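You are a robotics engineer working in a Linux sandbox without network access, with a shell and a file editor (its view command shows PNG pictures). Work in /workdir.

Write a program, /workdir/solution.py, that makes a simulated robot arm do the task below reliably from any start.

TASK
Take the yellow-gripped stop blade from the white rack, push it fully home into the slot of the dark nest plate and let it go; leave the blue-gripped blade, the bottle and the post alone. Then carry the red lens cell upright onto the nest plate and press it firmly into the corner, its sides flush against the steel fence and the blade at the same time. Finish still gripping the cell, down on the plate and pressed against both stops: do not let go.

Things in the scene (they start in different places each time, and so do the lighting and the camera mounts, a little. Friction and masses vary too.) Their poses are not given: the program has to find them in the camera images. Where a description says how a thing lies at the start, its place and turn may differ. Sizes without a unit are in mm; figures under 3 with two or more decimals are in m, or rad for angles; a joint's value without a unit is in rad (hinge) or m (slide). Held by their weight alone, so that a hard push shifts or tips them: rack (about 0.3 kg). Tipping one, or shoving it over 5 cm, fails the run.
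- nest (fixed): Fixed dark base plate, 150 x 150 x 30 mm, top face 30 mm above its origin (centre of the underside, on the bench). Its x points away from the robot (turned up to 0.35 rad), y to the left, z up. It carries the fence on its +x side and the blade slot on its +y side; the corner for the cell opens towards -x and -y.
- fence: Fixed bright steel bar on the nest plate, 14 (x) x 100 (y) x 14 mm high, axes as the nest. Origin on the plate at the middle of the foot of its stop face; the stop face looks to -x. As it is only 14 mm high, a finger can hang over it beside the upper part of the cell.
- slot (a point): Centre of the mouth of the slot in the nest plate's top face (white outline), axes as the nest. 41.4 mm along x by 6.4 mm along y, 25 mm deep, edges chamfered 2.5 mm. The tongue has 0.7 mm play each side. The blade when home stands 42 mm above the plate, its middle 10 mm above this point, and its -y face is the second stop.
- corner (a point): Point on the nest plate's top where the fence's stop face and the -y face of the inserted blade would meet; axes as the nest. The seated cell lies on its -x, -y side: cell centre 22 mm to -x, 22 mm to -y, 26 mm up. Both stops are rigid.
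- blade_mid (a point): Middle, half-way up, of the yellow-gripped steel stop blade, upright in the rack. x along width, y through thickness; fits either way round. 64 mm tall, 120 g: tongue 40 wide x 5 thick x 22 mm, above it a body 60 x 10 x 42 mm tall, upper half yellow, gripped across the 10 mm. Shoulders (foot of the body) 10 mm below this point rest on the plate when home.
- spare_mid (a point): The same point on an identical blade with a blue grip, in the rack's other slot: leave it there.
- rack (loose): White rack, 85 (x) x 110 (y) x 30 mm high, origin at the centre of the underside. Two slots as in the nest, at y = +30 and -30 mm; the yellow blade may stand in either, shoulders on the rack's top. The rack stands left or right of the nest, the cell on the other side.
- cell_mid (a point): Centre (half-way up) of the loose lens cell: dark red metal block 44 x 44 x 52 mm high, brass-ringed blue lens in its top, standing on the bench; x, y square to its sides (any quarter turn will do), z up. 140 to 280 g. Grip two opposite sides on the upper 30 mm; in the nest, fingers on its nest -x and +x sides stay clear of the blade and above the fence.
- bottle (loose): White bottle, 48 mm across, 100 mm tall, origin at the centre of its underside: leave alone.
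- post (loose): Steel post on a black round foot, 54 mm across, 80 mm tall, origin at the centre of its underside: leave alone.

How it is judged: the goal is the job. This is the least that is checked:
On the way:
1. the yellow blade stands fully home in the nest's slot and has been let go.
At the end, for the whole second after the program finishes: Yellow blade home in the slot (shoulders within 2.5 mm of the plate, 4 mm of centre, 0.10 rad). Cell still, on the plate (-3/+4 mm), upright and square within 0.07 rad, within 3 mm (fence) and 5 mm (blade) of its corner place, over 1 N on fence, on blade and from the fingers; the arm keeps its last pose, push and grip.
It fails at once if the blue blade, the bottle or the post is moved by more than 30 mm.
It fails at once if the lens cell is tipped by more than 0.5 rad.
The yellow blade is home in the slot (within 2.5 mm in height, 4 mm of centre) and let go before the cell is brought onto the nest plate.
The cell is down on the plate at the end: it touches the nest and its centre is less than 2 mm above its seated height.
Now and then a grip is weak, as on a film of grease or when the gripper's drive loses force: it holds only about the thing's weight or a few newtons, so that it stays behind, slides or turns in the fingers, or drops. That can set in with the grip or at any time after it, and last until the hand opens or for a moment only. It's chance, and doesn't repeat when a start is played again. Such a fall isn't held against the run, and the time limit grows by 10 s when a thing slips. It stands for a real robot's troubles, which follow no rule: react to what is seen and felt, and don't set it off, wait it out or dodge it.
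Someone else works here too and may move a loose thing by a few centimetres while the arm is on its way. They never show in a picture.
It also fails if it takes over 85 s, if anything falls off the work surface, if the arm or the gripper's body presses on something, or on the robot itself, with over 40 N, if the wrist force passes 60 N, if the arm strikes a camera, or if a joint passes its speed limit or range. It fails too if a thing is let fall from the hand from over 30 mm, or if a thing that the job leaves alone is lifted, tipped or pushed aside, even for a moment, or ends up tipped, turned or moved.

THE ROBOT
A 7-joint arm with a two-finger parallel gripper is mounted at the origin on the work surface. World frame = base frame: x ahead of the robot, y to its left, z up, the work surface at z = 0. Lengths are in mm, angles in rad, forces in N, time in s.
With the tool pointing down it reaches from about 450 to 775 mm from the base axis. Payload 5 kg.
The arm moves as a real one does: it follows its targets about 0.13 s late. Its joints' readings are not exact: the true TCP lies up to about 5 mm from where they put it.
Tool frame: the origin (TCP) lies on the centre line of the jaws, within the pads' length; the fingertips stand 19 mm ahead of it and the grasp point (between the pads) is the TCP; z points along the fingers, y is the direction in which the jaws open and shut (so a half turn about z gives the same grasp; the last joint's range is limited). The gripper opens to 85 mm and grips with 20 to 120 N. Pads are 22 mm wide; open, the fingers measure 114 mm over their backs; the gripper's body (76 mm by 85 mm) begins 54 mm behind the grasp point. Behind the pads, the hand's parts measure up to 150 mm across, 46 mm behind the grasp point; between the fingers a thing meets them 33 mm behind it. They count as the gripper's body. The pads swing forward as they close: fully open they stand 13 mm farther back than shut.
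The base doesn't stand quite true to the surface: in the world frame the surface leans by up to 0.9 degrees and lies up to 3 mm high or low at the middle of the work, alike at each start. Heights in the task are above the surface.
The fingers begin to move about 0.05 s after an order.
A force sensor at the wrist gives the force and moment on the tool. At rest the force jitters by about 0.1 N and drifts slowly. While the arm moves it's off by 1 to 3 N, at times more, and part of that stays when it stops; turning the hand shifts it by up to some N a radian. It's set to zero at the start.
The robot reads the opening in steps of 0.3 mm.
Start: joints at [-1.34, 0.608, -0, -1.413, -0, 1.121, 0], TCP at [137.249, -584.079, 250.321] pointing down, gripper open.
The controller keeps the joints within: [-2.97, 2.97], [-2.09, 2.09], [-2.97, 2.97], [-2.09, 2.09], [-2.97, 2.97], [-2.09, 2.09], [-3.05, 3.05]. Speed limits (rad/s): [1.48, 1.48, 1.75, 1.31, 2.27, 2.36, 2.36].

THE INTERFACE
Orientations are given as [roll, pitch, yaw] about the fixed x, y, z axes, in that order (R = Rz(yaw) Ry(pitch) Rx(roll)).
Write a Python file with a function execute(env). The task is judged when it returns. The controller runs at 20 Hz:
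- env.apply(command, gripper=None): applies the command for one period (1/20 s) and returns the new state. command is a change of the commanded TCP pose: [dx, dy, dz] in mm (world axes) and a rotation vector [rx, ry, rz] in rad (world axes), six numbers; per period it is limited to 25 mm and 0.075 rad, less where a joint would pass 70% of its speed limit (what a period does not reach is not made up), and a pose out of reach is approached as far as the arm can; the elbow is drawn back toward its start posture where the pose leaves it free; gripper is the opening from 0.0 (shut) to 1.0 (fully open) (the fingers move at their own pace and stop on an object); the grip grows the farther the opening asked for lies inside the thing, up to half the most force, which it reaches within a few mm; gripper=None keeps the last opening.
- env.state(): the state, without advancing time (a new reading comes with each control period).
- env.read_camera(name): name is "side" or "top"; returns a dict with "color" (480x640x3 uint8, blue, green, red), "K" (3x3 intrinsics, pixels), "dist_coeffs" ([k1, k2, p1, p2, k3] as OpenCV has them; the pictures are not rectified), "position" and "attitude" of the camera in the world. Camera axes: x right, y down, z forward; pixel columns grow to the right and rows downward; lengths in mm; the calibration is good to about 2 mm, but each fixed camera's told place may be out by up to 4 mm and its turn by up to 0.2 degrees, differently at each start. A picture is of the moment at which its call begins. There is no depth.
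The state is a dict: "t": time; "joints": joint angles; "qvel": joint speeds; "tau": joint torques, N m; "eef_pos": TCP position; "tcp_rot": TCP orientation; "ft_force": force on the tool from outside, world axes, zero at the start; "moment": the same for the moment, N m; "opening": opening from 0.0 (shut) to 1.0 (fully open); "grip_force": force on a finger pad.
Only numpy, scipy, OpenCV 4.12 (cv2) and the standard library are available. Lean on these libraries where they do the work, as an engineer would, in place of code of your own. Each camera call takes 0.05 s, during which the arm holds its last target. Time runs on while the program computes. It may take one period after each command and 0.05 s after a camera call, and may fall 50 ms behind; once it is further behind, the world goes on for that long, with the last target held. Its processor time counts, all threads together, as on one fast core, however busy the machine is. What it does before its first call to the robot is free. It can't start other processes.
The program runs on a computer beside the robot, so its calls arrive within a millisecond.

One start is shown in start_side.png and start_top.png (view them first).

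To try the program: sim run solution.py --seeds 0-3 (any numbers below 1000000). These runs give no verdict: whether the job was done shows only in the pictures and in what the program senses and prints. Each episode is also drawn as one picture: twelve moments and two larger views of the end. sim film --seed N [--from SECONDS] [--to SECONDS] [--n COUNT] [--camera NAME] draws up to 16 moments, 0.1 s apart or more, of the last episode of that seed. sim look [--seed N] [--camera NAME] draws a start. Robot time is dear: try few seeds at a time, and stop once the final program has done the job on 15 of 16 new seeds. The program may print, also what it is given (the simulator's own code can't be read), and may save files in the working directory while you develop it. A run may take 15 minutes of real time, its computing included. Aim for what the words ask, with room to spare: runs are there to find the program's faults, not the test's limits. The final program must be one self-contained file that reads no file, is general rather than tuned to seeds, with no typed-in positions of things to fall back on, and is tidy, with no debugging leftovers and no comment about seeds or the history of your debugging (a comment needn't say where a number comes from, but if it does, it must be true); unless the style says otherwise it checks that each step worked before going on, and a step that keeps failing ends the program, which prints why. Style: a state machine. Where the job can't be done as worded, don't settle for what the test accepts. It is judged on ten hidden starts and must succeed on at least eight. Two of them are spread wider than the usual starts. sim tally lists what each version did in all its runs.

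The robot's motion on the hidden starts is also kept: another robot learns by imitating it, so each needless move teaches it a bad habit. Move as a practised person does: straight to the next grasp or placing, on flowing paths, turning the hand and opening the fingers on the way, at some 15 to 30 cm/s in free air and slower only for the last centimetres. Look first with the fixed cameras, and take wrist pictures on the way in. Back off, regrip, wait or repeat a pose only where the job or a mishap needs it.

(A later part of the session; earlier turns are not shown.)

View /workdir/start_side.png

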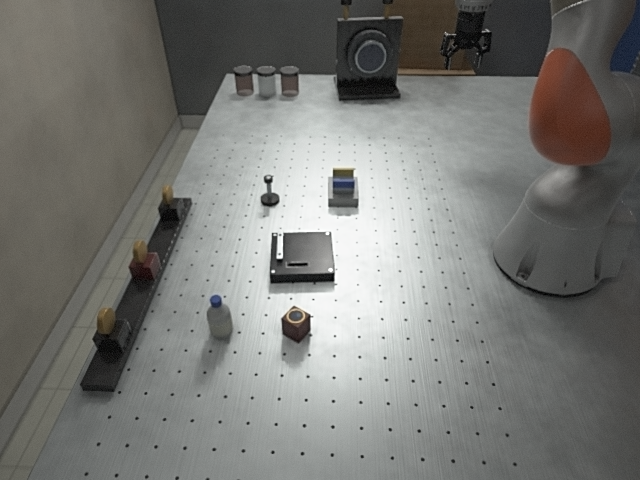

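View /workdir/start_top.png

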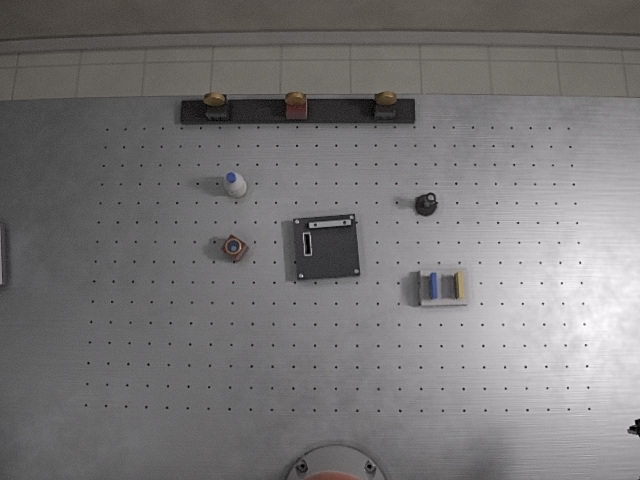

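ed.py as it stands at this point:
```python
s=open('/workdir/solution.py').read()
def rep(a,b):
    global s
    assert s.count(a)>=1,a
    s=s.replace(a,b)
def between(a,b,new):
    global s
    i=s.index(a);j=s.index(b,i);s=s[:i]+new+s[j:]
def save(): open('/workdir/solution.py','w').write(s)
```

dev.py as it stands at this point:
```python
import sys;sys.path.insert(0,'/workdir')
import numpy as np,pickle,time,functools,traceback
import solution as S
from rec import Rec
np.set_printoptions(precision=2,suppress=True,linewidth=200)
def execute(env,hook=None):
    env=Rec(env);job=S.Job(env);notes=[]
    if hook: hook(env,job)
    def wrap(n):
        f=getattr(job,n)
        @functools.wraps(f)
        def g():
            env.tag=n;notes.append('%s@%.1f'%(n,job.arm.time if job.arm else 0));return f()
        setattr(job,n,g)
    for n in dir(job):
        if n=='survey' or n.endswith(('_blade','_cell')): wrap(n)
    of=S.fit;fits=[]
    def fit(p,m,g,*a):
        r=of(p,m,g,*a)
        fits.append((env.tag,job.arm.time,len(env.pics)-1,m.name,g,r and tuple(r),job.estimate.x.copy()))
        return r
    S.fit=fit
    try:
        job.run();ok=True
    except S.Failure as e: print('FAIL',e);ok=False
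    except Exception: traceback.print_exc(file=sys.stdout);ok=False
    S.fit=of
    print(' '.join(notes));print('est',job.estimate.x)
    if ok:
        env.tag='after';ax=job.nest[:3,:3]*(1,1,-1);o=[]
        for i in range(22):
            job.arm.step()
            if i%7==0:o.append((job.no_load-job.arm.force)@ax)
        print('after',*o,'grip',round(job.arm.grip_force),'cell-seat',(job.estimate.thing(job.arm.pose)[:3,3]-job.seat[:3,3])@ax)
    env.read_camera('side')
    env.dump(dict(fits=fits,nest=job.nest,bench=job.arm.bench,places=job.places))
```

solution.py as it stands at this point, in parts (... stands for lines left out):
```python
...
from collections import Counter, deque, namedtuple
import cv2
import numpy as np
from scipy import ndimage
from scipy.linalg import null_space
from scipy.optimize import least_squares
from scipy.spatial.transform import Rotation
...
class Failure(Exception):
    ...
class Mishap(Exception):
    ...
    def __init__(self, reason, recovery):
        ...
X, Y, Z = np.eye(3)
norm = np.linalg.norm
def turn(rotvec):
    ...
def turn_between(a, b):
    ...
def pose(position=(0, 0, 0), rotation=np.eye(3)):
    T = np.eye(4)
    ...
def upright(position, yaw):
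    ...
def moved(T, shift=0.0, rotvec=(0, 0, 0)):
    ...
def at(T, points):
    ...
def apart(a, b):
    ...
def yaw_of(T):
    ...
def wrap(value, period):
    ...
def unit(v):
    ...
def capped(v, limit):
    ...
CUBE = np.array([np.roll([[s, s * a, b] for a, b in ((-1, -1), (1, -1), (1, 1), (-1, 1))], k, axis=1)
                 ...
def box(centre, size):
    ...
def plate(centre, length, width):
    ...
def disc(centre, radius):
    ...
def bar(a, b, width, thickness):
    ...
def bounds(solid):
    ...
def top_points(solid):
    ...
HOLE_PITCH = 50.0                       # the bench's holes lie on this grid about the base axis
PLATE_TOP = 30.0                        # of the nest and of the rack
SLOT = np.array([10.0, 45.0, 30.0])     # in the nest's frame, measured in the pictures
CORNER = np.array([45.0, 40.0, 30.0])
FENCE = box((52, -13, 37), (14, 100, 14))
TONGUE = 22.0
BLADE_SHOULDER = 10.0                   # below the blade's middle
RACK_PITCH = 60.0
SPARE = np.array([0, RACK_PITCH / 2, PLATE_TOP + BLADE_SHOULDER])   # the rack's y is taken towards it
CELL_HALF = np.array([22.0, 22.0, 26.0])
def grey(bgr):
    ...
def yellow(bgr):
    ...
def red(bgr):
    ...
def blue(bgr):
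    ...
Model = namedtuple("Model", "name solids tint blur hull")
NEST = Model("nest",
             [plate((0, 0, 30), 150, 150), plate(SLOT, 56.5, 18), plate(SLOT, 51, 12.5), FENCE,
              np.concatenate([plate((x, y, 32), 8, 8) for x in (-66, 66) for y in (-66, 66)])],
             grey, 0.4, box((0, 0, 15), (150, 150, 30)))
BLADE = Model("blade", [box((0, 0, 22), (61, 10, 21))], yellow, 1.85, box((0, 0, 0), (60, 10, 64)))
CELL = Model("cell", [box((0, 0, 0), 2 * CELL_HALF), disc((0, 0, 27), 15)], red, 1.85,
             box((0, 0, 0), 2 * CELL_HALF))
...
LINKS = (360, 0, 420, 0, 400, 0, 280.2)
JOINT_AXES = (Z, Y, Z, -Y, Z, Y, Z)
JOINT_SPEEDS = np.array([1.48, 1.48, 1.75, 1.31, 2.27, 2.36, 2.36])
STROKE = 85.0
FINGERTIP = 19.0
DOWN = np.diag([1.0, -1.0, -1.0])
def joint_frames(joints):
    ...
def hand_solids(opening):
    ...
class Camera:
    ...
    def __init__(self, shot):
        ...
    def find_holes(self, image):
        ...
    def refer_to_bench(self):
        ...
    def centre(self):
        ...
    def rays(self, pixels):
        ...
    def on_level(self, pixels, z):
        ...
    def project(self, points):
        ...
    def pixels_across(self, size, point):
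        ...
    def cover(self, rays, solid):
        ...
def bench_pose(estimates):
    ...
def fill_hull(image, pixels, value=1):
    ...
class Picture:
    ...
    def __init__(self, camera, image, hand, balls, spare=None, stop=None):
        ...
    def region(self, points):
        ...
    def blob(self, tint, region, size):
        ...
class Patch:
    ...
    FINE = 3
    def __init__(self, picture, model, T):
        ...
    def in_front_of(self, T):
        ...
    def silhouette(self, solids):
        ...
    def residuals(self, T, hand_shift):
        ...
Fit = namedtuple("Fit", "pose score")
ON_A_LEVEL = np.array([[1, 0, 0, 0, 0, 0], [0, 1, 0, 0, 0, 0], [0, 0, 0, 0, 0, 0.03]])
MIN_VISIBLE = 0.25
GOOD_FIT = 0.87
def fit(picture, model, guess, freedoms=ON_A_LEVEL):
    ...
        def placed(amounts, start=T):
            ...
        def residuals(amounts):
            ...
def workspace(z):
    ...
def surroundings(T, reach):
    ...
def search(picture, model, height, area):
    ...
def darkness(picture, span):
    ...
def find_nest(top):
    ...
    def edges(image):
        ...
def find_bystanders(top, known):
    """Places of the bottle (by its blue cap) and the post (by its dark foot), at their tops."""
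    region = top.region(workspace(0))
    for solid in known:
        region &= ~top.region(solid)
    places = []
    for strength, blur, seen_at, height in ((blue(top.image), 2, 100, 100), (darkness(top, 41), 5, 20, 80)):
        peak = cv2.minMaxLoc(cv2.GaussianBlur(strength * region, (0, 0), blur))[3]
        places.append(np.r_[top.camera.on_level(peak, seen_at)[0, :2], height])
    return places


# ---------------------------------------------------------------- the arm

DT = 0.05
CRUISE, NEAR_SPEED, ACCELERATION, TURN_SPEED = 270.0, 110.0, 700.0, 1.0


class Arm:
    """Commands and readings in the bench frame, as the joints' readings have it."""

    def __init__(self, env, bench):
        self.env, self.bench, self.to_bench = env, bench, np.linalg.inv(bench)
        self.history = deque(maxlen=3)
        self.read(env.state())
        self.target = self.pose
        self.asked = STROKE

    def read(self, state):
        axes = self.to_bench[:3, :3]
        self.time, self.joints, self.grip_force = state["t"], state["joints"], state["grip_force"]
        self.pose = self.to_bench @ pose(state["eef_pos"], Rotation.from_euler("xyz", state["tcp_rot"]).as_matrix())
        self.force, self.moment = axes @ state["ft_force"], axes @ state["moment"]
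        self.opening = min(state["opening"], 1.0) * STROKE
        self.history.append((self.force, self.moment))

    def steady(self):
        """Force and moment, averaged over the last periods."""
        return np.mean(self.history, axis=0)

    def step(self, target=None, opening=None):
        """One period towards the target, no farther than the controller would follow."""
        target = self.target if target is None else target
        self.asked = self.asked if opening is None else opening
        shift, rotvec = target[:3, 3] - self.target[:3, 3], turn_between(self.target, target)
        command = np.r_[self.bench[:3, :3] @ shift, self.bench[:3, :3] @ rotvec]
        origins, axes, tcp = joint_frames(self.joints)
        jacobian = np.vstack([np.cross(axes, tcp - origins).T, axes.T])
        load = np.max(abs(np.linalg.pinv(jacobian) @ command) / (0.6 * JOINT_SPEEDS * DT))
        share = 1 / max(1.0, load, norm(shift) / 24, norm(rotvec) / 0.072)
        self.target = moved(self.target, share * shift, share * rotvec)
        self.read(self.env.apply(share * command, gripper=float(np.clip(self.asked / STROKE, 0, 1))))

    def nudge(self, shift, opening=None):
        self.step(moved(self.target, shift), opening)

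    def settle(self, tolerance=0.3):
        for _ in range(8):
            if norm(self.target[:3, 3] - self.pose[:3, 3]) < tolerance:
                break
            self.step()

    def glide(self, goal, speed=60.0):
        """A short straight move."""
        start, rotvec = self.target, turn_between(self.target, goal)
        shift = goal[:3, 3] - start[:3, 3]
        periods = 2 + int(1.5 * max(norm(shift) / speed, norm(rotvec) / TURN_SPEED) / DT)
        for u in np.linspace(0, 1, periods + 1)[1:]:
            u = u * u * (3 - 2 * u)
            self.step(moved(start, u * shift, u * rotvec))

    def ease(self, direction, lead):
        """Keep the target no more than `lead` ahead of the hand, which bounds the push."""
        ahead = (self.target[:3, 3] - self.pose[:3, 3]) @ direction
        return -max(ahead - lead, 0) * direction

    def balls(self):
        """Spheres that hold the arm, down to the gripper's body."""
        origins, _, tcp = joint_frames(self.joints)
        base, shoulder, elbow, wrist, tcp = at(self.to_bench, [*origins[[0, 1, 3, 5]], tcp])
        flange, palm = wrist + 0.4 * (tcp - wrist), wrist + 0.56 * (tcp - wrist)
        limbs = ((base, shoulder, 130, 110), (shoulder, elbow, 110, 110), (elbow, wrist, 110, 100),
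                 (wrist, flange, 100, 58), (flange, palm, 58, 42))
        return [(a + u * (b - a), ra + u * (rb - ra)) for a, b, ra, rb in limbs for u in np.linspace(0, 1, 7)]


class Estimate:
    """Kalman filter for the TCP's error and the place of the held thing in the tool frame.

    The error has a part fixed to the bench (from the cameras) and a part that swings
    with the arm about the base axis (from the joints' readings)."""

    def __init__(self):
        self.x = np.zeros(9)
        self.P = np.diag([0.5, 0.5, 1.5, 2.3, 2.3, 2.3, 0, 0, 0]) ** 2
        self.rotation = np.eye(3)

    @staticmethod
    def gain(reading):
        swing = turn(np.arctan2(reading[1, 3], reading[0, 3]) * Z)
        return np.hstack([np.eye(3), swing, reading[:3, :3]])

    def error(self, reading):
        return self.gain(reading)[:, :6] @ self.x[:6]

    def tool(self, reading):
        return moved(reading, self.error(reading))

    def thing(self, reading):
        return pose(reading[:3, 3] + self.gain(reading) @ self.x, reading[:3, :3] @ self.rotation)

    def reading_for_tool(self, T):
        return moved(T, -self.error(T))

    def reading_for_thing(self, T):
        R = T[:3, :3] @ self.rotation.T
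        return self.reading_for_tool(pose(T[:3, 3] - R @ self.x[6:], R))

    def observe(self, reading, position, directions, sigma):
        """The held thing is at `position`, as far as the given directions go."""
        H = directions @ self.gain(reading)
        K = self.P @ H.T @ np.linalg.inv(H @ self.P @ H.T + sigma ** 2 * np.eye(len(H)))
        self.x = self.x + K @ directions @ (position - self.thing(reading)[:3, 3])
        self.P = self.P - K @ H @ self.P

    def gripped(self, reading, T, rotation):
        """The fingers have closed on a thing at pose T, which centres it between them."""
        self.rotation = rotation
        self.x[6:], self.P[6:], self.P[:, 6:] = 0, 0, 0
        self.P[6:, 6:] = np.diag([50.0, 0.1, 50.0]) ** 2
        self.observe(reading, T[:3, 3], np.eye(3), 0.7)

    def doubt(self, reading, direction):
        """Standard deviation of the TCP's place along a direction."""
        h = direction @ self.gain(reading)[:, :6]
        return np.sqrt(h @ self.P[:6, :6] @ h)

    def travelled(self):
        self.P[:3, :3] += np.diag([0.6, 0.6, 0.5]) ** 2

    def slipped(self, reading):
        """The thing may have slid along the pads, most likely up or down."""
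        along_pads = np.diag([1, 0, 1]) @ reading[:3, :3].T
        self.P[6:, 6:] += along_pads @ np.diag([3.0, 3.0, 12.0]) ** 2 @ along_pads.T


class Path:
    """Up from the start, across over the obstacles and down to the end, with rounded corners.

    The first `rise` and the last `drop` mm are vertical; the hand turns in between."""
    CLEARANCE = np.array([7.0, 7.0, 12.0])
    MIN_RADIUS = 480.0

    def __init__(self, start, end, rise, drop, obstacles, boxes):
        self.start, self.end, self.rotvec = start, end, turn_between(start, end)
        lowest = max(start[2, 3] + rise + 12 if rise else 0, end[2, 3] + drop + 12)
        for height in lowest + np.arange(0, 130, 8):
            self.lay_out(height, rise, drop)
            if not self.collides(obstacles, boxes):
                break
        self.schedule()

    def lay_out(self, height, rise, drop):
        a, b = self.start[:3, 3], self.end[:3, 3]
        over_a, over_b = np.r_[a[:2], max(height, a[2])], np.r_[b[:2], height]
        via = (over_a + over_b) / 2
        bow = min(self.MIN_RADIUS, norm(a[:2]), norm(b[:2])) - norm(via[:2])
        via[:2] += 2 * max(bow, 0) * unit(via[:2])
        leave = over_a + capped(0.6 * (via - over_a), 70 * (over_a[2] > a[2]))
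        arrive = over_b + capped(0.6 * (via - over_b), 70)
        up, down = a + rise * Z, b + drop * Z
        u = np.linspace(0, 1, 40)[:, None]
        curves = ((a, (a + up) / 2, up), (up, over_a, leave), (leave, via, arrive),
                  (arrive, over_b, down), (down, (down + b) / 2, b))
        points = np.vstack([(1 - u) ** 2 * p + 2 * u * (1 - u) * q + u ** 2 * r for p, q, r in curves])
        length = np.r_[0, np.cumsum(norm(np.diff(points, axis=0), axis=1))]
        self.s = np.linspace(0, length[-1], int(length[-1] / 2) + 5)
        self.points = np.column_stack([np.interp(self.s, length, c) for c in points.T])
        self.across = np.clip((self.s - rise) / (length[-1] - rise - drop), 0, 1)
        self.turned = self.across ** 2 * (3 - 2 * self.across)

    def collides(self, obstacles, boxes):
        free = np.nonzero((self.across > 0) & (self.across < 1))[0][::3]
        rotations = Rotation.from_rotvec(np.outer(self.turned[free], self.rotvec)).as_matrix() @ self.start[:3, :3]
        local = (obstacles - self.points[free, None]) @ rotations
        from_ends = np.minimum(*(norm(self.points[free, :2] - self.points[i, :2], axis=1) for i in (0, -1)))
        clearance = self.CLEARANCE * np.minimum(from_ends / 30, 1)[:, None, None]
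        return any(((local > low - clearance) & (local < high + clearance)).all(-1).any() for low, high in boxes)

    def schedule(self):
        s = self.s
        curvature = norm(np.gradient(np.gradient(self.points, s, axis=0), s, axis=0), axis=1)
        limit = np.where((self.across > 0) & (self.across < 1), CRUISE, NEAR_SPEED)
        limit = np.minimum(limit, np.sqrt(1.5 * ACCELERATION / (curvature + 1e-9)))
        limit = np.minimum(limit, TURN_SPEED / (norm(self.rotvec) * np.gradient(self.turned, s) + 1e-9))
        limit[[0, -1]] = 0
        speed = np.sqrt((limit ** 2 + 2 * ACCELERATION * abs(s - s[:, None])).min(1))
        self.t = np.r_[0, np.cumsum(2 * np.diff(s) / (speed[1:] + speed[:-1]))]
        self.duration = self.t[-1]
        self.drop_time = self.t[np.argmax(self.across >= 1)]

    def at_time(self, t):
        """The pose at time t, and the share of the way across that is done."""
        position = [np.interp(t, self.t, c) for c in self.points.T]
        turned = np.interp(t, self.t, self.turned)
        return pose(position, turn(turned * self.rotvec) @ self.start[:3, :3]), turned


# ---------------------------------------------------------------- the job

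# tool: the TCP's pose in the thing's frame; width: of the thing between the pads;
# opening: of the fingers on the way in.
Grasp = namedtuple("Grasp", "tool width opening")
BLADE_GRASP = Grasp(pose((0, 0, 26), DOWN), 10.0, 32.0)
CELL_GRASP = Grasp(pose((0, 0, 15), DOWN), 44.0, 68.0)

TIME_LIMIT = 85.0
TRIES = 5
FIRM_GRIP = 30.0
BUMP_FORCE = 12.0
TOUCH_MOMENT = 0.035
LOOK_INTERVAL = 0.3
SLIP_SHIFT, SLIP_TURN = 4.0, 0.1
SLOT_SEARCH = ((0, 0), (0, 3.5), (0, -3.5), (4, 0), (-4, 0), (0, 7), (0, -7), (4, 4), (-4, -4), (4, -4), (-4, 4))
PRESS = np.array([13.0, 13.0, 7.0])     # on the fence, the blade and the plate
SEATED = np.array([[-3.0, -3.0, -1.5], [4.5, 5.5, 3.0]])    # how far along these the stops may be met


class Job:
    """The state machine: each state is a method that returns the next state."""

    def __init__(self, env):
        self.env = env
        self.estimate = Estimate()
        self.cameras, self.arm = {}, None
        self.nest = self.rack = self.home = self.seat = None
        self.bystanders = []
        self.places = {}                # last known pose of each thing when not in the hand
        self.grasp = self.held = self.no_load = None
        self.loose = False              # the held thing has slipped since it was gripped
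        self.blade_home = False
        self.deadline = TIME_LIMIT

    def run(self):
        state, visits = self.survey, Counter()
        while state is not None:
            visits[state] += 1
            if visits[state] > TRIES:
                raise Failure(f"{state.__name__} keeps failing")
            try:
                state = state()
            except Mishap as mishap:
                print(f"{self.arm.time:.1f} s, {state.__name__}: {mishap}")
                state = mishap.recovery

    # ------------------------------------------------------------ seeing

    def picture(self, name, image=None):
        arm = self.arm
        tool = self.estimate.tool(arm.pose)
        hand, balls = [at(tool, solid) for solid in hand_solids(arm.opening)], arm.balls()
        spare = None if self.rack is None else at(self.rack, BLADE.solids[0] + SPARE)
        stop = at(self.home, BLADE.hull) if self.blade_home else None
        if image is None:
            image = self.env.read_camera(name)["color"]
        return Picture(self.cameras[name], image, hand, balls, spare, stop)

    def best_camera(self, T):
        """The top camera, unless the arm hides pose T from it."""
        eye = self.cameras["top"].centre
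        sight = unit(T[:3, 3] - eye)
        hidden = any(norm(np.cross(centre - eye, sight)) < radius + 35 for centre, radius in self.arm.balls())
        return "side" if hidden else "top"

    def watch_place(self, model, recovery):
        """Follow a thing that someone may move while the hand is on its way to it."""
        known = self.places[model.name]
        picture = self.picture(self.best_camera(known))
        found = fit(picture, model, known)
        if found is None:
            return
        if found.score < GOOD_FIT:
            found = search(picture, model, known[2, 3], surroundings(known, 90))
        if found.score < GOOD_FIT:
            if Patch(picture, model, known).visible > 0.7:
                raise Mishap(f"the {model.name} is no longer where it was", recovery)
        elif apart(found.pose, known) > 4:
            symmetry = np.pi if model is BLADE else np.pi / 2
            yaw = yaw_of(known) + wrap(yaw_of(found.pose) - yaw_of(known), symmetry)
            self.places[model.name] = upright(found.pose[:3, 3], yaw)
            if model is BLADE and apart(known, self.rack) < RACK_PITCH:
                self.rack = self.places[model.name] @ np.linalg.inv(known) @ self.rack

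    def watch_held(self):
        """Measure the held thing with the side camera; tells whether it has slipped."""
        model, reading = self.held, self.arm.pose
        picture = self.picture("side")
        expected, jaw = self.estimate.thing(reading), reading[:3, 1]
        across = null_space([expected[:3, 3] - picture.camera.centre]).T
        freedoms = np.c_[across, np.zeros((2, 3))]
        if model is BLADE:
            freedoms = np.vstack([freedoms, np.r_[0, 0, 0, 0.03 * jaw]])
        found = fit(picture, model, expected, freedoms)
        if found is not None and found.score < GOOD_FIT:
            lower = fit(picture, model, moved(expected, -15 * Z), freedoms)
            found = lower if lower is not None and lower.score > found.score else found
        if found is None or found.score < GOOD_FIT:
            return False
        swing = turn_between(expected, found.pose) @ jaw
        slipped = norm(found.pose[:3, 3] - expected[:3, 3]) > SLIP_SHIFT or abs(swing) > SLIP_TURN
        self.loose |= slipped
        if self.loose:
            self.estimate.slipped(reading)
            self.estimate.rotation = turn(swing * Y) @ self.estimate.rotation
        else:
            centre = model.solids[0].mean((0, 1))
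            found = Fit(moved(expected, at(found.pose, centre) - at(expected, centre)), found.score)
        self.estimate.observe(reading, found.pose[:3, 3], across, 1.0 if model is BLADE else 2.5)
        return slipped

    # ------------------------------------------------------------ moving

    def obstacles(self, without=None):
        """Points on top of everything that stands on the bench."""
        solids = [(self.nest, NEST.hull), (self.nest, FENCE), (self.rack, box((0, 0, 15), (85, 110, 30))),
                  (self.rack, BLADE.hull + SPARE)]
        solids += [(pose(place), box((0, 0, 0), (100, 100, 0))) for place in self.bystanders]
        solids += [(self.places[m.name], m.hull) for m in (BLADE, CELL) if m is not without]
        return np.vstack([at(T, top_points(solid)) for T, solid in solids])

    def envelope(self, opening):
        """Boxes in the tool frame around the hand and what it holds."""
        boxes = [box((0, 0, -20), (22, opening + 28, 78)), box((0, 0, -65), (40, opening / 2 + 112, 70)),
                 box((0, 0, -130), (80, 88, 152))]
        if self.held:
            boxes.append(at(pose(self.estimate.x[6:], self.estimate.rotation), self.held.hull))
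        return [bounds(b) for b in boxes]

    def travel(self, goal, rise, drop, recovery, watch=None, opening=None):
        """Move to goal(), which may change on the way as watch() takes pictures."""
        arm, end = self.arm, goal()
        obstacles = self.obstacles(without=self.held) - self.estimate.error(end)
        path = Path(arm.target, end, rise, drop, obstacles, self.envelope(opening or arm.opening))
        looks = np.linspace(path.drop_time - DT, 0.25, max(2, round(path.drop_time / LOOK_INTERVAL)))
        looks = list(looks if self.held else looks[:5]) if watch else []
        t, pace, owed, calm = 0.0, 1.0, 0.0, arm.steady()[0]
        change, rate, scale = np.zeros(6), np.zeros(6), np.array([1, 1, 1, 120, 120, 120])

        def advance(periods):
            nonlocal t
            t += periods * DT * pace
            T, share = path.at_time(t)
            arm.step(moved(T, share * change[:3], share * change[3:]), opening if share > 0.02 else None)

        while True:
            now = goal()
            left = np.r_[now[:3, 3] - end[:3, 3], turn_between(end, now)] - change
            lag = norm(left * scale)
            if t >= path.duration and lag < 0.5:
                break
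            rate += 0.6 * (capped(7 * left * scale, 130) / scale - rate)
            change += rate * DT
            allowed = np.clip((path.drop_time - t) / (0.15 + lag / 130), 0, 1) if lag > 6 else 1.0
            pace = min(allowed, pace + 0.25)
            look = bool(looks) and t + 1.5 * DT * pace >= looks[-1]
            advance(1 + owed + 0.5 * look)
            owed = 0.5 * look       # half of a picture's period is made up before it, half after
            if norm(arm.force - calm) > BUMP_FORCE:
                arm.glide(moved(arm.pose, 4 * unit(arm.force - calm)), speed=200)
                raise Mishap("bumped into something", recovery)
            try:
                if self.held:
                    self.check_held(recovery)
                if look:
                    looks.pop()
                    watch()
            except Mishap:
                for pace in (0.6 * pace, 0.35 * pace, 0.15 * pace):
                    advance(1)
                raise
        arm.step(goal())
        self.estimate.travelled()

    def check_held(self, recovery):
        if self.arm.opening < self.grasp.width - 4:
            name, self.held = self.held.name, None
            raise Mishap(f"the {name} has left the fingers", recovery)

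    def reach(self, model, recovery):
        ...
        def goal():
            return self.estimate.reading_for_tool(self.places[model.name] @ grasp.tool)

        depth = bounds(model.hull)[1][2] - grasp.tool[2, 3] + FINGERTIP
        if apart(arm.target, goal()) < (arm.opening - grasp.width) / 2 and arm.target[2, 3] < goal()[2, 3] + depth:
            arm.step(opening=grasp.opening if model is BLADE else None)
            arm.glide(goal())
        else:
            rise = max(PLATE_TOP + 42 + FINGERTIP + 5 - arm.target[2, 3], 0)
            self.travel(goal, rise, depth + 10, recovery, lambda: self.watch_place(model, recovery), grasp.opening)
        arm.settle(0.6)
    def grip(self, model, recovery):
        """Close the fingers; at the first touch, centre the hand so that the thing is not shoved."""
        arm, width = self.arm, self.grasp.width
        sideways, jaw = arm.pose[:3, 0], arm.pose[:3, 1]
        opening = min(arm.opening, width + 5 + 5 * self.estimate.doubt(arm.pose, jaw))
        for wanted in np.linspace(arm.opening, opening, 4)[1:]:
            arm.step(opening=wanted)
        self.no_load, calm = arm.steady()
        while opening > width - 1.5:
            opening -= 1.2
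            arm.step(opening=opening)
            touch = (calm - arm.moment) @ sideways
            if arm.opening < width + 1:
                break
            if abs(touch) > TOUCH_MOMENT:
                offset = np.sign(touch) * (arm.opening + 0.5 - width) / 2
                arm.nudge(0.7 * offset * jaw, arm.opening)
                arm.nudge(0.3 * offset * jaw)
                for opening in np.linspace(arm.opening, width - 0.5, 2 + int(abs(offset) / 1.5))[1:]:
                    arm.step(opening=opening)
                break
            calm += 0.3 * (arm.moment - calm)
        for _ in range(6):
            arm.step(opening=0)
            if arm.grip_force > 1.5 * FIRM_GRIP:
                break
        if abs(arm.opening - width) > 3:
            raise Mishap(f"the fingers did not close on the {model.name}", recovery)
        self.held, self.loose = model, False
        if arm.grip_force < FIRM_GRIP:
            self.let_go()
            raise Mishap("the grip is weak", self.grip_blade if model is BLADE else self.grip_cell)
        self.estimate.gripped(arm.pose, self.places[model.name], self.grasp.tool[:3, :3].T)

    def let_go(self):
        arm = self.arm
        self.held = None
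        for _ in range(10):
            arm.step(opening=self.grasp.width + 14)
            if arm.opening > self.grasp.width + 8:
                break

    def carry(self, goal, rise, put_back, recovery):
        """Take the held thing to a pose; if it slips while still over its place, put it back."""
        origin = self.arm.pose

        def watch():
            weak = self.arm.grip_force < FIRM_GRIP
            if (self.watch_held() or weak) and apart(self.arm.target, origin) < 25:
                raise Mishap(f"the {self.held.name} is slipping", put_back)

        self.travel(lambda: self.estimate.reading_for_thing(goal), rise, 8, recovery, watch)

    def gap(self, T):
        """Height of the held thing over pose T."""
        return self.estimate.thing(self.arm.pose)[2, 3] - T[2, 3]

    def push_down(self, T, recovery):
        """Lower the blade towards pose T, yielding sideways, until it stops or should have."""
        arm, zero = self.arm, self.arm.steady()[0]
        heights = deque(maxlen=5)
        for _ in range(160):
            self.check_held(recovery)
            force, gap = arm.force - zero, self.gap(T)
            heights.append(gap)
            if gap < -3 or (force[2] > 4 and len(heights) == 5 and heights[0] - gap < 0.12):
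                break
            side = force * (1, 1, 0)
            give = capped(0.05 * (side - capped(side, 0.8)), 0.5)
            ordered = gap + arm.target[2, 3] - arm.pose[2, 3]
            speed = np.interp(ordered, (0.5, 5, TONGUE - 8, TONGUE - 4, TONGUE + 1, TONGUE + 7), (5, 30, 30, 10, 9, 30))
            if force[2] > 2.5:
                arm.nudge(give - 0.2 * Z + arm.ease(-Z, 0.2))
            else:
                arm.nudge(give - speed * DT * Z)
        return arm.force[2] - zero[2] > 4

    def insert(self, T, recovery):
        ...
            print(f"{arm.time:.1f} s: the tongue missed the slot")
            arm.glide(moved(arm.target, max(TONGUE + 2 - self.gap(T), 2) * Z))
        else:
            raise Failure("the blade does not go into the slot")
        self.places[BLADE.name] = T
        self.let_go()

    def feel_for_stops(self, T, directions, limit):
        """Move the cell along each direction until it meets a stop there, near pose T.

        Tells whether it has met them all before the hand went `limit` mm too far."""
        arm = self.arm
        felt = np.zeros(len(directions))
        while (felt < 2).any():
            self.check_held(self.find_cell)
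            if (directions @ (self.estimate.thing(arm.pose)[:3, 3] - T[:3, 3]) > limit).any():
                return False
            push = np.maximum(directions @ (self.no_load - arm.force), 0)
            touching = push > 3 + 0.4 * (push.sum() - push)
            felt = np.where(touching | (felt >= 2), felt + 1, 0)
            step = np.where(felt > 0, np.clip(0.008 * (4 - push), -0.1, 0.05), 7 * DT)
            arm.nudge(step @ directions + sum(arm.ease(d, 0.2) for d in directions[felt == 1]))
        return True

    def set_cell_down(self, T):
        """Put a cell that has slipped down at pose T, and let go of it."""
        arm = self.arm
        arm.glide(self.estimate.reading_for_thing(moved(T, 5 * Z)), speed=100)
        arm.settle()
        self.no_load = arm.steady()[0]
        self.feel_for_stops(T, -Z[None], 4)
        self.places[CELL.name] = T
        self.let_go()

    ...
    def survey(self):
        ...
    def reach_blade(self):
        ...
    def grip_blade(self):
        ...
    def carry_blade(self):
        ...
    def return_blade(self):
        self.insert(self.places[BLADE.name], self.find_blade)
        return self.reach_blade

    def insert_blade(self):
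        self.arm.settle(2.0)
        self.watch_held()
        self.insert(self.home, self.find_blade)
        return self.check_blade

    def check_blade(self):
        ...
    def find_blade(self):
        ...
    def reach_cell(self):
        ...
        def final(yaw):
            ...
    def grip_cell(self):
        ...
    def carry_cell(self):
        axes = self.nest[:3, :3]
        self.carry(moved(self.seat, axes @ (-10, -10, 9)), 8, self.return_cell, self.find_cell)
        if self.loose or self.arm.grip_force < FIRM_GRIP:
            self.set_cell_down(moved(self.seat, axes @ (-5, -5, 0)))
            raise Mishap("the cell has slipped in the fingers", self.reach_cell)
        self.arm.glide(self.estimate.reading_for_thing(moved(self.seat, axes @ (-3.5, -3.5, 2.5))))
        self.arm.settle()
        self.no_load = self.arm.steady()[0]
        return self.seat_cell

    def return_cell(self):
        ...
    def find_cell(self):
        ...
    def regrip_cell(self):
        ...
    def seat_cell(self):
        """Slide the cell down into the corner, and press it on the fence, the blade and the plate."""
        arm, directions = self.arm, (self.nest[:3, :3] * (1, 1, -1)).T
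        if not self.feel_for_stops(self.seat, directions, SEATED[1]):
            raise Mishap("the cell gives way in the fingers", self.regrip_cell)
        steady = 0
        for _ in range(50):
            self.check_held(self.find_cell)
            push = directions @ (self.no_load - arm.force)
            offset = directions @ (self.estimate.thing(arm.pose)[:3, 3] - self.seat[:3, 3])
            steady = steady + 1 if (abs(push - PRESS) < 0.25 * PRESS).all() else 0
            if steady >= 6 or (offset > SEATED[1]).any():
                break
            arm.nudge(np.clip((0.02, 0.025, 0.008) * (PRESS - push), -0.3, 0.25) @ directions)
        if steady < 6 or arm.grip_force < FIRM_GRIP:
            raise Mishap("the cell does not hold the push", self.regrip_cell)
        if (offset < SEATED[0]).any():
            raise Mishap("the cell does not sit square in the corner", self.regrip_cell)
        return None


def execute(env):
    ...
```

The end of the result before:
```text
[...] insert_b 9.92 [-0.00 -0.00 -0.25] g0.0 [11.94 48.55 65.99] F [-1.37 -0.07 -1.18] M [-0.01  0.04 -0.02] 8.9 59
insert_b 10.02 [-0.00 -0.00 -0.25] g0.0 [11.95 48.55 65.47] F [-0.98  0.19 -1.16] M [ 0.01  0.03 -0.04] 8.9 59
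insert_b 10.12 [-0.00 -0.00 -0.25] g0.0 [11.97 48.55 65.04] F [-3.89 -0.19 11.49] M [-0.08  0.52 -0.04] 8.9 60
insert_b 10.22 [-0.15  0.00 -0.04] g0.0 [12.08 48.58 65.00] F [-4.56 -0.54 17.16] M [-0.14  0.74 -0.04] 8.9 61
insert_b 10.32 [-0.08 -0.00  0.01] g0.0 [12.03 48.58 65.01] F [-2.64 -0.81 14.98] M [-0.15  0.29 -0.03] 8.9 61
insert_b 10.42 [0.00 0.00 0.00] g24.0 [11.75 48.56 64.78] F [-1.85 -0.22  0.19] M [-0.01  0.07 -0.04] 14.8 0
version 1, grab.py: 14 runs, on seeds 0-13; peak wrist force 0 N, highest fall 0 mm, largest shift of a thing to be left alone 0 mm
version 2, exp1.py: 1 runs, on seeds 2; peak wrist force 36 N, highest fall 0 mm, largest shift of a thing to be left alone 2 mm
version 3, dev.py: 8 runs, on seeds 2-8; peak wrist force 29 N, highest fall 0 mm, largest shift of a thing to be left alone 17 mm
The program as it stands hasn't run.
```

```bash
cd /workdir; python3 - <<'E'
from ed import *
rep("FIRM_GRIP = 30.0","FIRM_GRIP = 50.0                        # a sound grip presses with about 60 N")
rep("SLIP_SHIFT, SLIP_TURN = 4.0, 0.1","SLIP_SHIFT, SLIP_TURN = 5.5, 0.12")
rep("        self.loose = False              # the held thing has slipped since it was gripped\n","        self.loose = False              # the grip has been weak, or the thing has slipped in it\n        self.shifted = set()            # things that someone has moved\n")
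between("    def watch_place","    # ------------------------------------------------------------ moving",'''    def watch_place(self, model, recovery):
        """Follow a standing thing that someone may move while the hand is on its way to it."""
        known = self.places[model.name]
        picture = self.picture(self.best_camera(known))
        found = fit(picture, model, known)
        if found is None:
            return
        if found.score < GOOD_FIT:
            found = search(picture, model, known[2, 3], surroundings(known, 90))
        if found.score < GOOD_FIT:
            if Patch(picture, model, known).visible > 0.7:
                raise Mishap(f"the {model.name} is no longer where it was", recovery)
            return
        if apart(found.pose, known) > 4:
            self.shifted.add(model.name)
            weight = 1.0
        else:
            weight = 0.5 * (model.name in self.shifted)
        spin = wrap(yaw_of(found.pose) - yaw_of(known), np.pi if model is BLADE else np.pi / 2)
        self.places[model.name] = moved(known, weight * (found.pose - known)[:3, 3], weight * spin * Z)
        if model is BLADE and apart(known, self.rack) < RACK_PITCH:
            self.rack = self.places[model.name] @ np.linalg.inv(known) @ self.rack

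    def watch_held(self, closely=False):
        """Measure the held thing with the side camera.

        A passing look only tells whether it has slid; a close look at the blade also
        corrects the estimate, and shows whether it has turned between the pads."""
        model, reading = self.held, self.arm.pose
        picture = self.picture("side")
        expected, jaw = self.estimate.thing(reading), reading[:3, 1]
        across = null_space([expected[:3, 3] - picture.camera.centre]).T
        freedoms = np.c_[across, np.zeros((2, 3))]
        if closely:
            freedoms = np.vstack([freedoms, np.r_[0, 0, 0, 0.03 * jaw]])
        found = fit(picture, model, expected, freedoms)
        if found is not None and found.score < GOOD_FIT:
            found = fit(picture, model, moved(expected, -15 * Z), freedoms)
        if found is None or found.score < GOOD_FIT:
            return
        centre = model.solids[0].mean((0, 1))
        shift, swing = at(found.pose, centre) - at(expected, centre), turn_between(expected, found.pose) @ jaw
        slid, turned = norm(shift) > SLIP_SHIFT, abs(swing) > (0.6 if self.loose else 1) * SLIP_TURN
        self.loose |= slid or turned
        if slid or turned or (self.loose and norm(shift) > SLIP_SHIFT / 2):
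            self.estimate.slipped(reading)
        elif not closely:
            return
        if turned:
            self.estimate.rotation = turn(swing * Y) @ self.estimate.rotation
        self.estimate.observe(reading, (found.pose if turned else moved(expected, shift))[:3, 3], across, 0.9)

''')
rep('''    def travel(self, goal, rise, drop, recovery, watch=None, opening=None):
        """Move to goal(), which may change on the way as watch() takes pictures."""''','''    def travel(self, goal, rise, drop, recovery, watch=None, feel=None, opening=None):
        """Move to goal(), which may change on the way.

        watch() is called when it is time for a picture, feel() in every period."""''')
rep("t, pace, owed, calm = 0.0, 1.0, 0.0, arm.steady()[0]","t, pace, owed = 0.0, 1.0, 0.0")
rep('''            if norm(arm.force - calm) > BUMP_FORCE:
                arm.glide(moved(arm.pose, 4 * unit(arm.force - calm)), speed=200)
''','''            if t > 0.2 and norm(arm.force - self.no_load) > BUMP_FORCE:
                arm.step(moved(arm.pose, 4 * unit(arm.force - self.no_load)))
''')
rep('''                if self.held:
                    self.check_held(recovery)
''','''                if feel:
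                    feel()
''')
rep("self.grasp = self.held = self.no_load = None","self.grasp = self.held = None\n        self.no_load = np.zeros(3)      # the wrist force when nothing was last touched")
rep('''            raise Mishap(f"the {name} has left the fingers", recovery)
''','''            raise Mishap(f"the {name} has left the fingers", recovery)
        self.loose |= self.arm.grip_force < FIRM_GRIP
''')
rep("lambda: self.watch_place(model, recovery), grasp.opening)","lambda: self.watch_place(model, recovery),\n                        opening=grasp.opening)")
rep("1.5 * FIRM_GRIP","FIRM_GRIP + 4")
between("        self.held, self.loose = model, False","    def let_go",'''        self.held, self.loose = model, False
        self.estimate.gripped(arm.pose, self.places[model.name], self.grasp.tool[:3, :3].T)

''')
between("        def watch():\n            weak","    def gap",'''        def feel():
            self.check_held(recovery)
            if self.loose and apart(self.arm.target, origin) < 25:
                raise Mishap(f"the grip on the {self.held.name} is weak", put_back)

        feel()
        self.travel(lambda: self.estimate.reading_for_thing(goal), rise, 8, recovery, self.watch_held, feel)

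''')
between("    def push_down","    def feel_for_stops",'''    def push_down(self, T):
        """Lower the blade towards pose T, yielding sideways and wiggling where it catches.

        Tells whether it came to a stop."""
        arm, zero = self.arm, self.arm.steady()[0]
        level, waited, wiggle = self.gap(T), 0, np.zeros(3)
        while waited < (4 if level < 2.5 else 24):
            self.check_held(self.find_blade)
            force, gap = arm.force - zero, self.gap(T)
            if gap < -3:
                return False
            if gap < level - 0.5:
                level, waited, wiggle = gap, 0, np.zeros(3)
            side = force * (1, 1, 0)
            step = capped(0.05 * (side - capped(side, 0.8)), 0.5)
            push = 2.2 if arm.grip_force < FIRM_GRIP else 7.0
            if force[2] > min(push - 0.5, 2.5):
                waited += 1
                step += arm.ease(-Z, 0.3) if waited == 1 else np.clip(0.012 * (force[2] - push), -0.1, 0.15) * Z
                if waited > 2 and level >= 2.5:
                    spiral = min(0.25 * (waited - 2), 1.6) * turn(0.6 * waited * Z)[:, 1]
                    step, wiggle = step + spiral - wiggle, spiral
            else:
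                ordered = gap + arm.target[2, 3] - arm.pose[2, 3]
                step -= DT * Z * (2 if waited else np.interp(ordered, *DESCENT))
            arm.nudge(step)
        return True

    def insert(self, T):
        """Put the held blade's tongue into the slot in which it stands at pose T, and let go."""
        arm, tried = self.arm, []
        arm.settle(0.5 if self.loose else 2.0)
        self.watch_held(closely=True)
        while self.gap(T) > 2.5:
            if self.gap(T) > TONGUE - 6:
                aims = (self.estimate.reading_for_thing(T @ pose((x, y, TONGUE + 2.5))) for x, y in SLOT_SEARCH)
                aim = next((a for a in aims if all(apart(a, b) > 1.5 for b in tried)), None)
                if aim is None or len(tried) > len(SLOT_SEARCH):
                    raise Failure("the blade does not go into the slot")
                if tried:
                    arm.glide(moved(arm.target, max(TONGUE + 2.5 - self.gap(T), 1) * Z))
                tried.append(aim)
                arm.glide(aim)
                if self.loose:
                    arm.settle()
            if self.push_down(T) and not self.loose:
                if abs(self.gap(T)) < 2.5:
                    self.estimate.observe(arm.pose, T[:3, 3], np.eye(3), 0.6)
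                    break
                if self.gap(T) > TONGUE - 1.5:
                    self.estimate.observe(arm.pose, T[:3, 3] + TONGUE * Z, Z[None], 0.5)
            arm.nudge(arm.ease(-Z, 0))
            self.watch_held(closely=True)
            if self.gap(T) <= TONGUE - 6:
                break
            print(f"{arm.time:.1f} s: the tongue has not found the slot")
        self.places[BLADE.name] = T
        self.let_go()

''')
rep("SLOT_SEARCH = (","DESCENT = ((0.5, 5, 14, 17, 23, 29), (5, 32, 32, 9, 9, 30))    # blade's height over home, and its speed there\nSLOT_SEARCH = (")
rep("self.insert(self.places[BLADE.name], self.find_blade)","self.insert(self.places[BLADE.name])")
rep('''        self.arm.settle(2.0)
        self.watch_held()
        self.insert(self.home, self.find_blade)''','''        self.insert(self.home)''')
rep("if self.loose or self.arm.grip_force < FIRM_GRIP:","if self.loose:")
rep("if steady < 6 or arm.grip_force < FIRM_GRIP:","if steady < 6 or self.loose:")
rep("if steady >= 6 or (offset","if steady >= 6 or self.loose or (offset")
rep("[-3.0, -3.0, -1.5], [4.5, 5.5, 3.0]","[-3.0, -3.0, -2.5], [5.0, 6.0, 3.5]")
rep('''        if not self.feel_for_stops(self.seat, directions, SEATED[1]):''','''        if not self.feel_for_stops(self.seat, directions, SEATED[1]):''')
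between("    def feel_for_stops","            push = np.maximum(directions",'''    def feel_for_stops(self, T, directions, limit):
        """Move the cell along each direction until it meets a stop there, near pose T.

        Tells whether it has met them all before the hand went `limit` mm too far. Only the way
        down is kept up with a weak grip."""
        arm = self.arm
        felt = np.zeros(len(directions))
        while (felt < 2).any():
            self.check_held(self.find_cell)
            if self.loose and len(directions) > 1:
                return False
            if (directions @ (self.estimate.thing(arm.pose)[:3, 3] - T[:3, 3]) > limit).any():
                return False
''')
between("        arm = self.arm\n        arm.glide(self.estimate.reading_for_thing(moved(T, 5","        self.places[CELL.name] = T",'''        arm = self.arm
        if self.gap(T) > 3:
            arm.settle(1.0)
            self.watch_held()
            arm.glide(self.estimate.reading_for_thing(moved(T, min(self.gap(T), 4) * Z)), speed=100)
            arm.settle()
            self.no_load = arm.steady()[0]
            self.feel_for_stops(T, -Z[None], 2)
''')
save()
E
sim run dev.py --seeds 4,7-12
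```

```text
seed 4: ran (20.03 s, 0.13 s of it while the program computed)
  peaks (forces smoothed over 0.04 s; joint_speed as a share of its limit): {'wrist_N': 21.31, 'joint_speed': 0.59}
  printed:
    survey@0.0 reach_blade@0.1 grip_blade@3.1 carry_blade@4.2 insert_blade@6.0 check_blade@9.2 reach_cell@9.2 grip_cell@12.0 carry_cell@12.8 seat_cell@15.7
    est [-0.18 -0.59  0.04 -2.38 -2.78 -0.09  0.08  0.   15.19]
    after [12.22 12.97  7.83] [12.17 12.9   7.9 ] [11.95 12.86  7.71] [11.92 13.01  7.86] grip 62 cell-seat [ 0.52  1.15 -1.04]
    REC /workdir/data/r_1799222594261650344.pkl
seed 7: ran (22.9 s, 0.15 s of it while the program computed)
  peaks (forces smoothed over 0.04 s; joint_speed as a share of its limit): {'wrist_N': 23.29, 'joint_speed': 0.42}
  printed:
    10.4 s, check_blade: the blade is not home
    survey@0.0 reach_blade@0.1 grip_blade@3.2 carry_blade@4.2 insert_blade@6.2 check_blade@10.4 find_blade@10.4 reach_blade@10.4 grip_blade@10.8 insert_blade@11.4 check_blade@11.7 reach_cell@11.7 grip_cell@14.6 carry_cell@15.3 seat_cell@18.5
    est [-0.09 -0.35 -0.01 -2.33 -2.15 -0.15 -0.14 -0.   15.16]
    after [12.49 12.86  7.69] [12.34 12.97  7.55] [12.24 12.83  7.2 ] [12.13 12.72  7.06] grip 62 cell-seat [ 1.    1.4  -0.46]
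    REC /workdir/data/r_1799222595344864369.pkl
seed 8: ran (19.51 s, 0.16 s of it while the program computed)
  peaks (forces smoothed over 0.04 s; joint_speed as a share of its limit): {'wrist_N': 20.36, 'joint_speed': 0.46}; upsets: ['cell was moved 16 mm at 2.1 s']
  printed:
    survey@0.0 reach_blade@0.1 grip_blade@4.6 carry_blade@5.6 insert_blade@7.3 check_blade@9.7 reach_cell@9.7 grip_cell@12.4 carry_cell@13.1 seat_cell@15.0
    est [-0.43 -0.07  0.05 -0.26 -2.33 -0.08 -0.1   0.   15.23]
    after [12.19 13.16  7.42] [12.05 13.22  7.23] [12.19 13.21  7.44] [12.03 13.25  7.43] grip 61 cell-seat [ 1.8   2.63 -0.63]
    REC /workdir/data/r_1799222597925481625.pkl
seed 9: ran (20.9 s, 0.15 s of it while the program computed)
  peaks (forces smoothed over 0.04 s; joint_speed as a share of its limit): {'wrist_N': 18.89, 'joint_speed': 0.62}; upsets: ['cell was moved 22 mm at 1.8 s']
  printed:
    survey@0.0 reach_blade@0.1 grip_blade@4.8 carry_blade@5.8 insert_blade@7.8 check_blade@10.1 reach_cell@10.1 grip_cell@13.1 carry_cell@13.9 seat_cell@16.5
    est [-0.19 -0.02 -0.19 -0.94 -2.16 -0.09  0.09 -0.   15.18]
    after [12.67 13.01  7.28] [12.45 13.01  7.09] [12.24 12.78  6.94] [12.23 12.78  6.63] grip 61 cell-seat [ 1.59  1.03 -0.88]
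    REC /workdir/data/r_1799222604960718536.pkl
seed 10: ran (18.34 s, 0.14 s of it while the program computed)
  peaks (forces smoothed over 0.04 s; joint_speed as a share of its limit): {'wrist_N': 20.93, 'joint_speed': 0.5}
  printed:
    survey@0.0 reach_blade@0.1 grip_blade@3.0 carry_blade@4.0 insert_blade@5.7 check_blade@8.1 reach_cell@8.1 grip_cell@10.6 carry_cell@11.3 seat_cell@14.0
    est [-0.42 -0.58  0.2  -2.26 -2.1  -0.08 -0.15 -0.   15.14]
    after [12.59 13.06  7.81] [12.25 12.94  7.23] [12.41 12.91  7.13] [12.09 13.04  6.85] grip 62 cell-seat [ 0.23  1.69 -1.58]
    REC /workdir/data/r_1799222616546092135.pkl
seed 11: ran (21.21 s, 0.16 s of it while the program computed)
  peaks (forces smoothed over 0.04 s; joint_speed as a share of its limit): {'wrist_N': 26.15, 'joint_speed': 0.6}
  printed:
    survey@0.0 reach_blade@0.1 grip_blade@5.0 carry_blade@6.0 insert_blade@8.2 check_blade@10.6 reach_cell@10.6 grip_cell@13.4 carry_cell@14.4 seat_cell@16.8
    est [-0.9   0.01 -0.03 -1.83 -2.58 -0.08 -0.3  -0.   15.18]
    after [12.72 12.82  7.96] [12.69 12.6   7.62] [12.48 12.71  7.32] [12.23 12.58  7.27] grip 62 cell-seat [0.07 1.52 0.09]
    REC /workdir/data/r_1799222627998417473.pkl
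seed 12: ran (16.01 s, 0.16 s of it while the program computed)
  peaks (forces smoothed over 0.04 s; joint_speed as a share of its limit): {'wrist_N': 40.71, 'joint_speed': 0.42}
  printed:
    14.6 s, carry_cell: bumped into something
    FAIL todo
    survey@0.0 reach_blade@0.1 grip_blade@2.9 carry_blade@3.9 insert_blade@5.8 check_blade@8.5 reach_cell@8.5 grip_cell@11.5 carry_cell@12.3 find_cell@14.6
    est [-0.17 -0.43  0.16 -0.61 -2.03 -0.09 -0.12 -0.   15.16]
    REC /workdir/data/r_1799222616952322541.pkl
seed 4 drawn, picture: /workdir/pics/film_30_4.png
seed 7 drawn, picture: /workdir/pics/film_30_7.png
seed 8 drawn, picture: /workdir/pics/film_30_8.png
seed 9 drawn, picture: /workdir/pics/film_30_9.png
seed 10 drawn, picture: /workdir/pics/film_30_10.png
seed 11 drawn, picture: /workdir/pics/film_30_11.png
seed 12 drawn, picture: /workdir/pics/film_30_12.png
7 run
```

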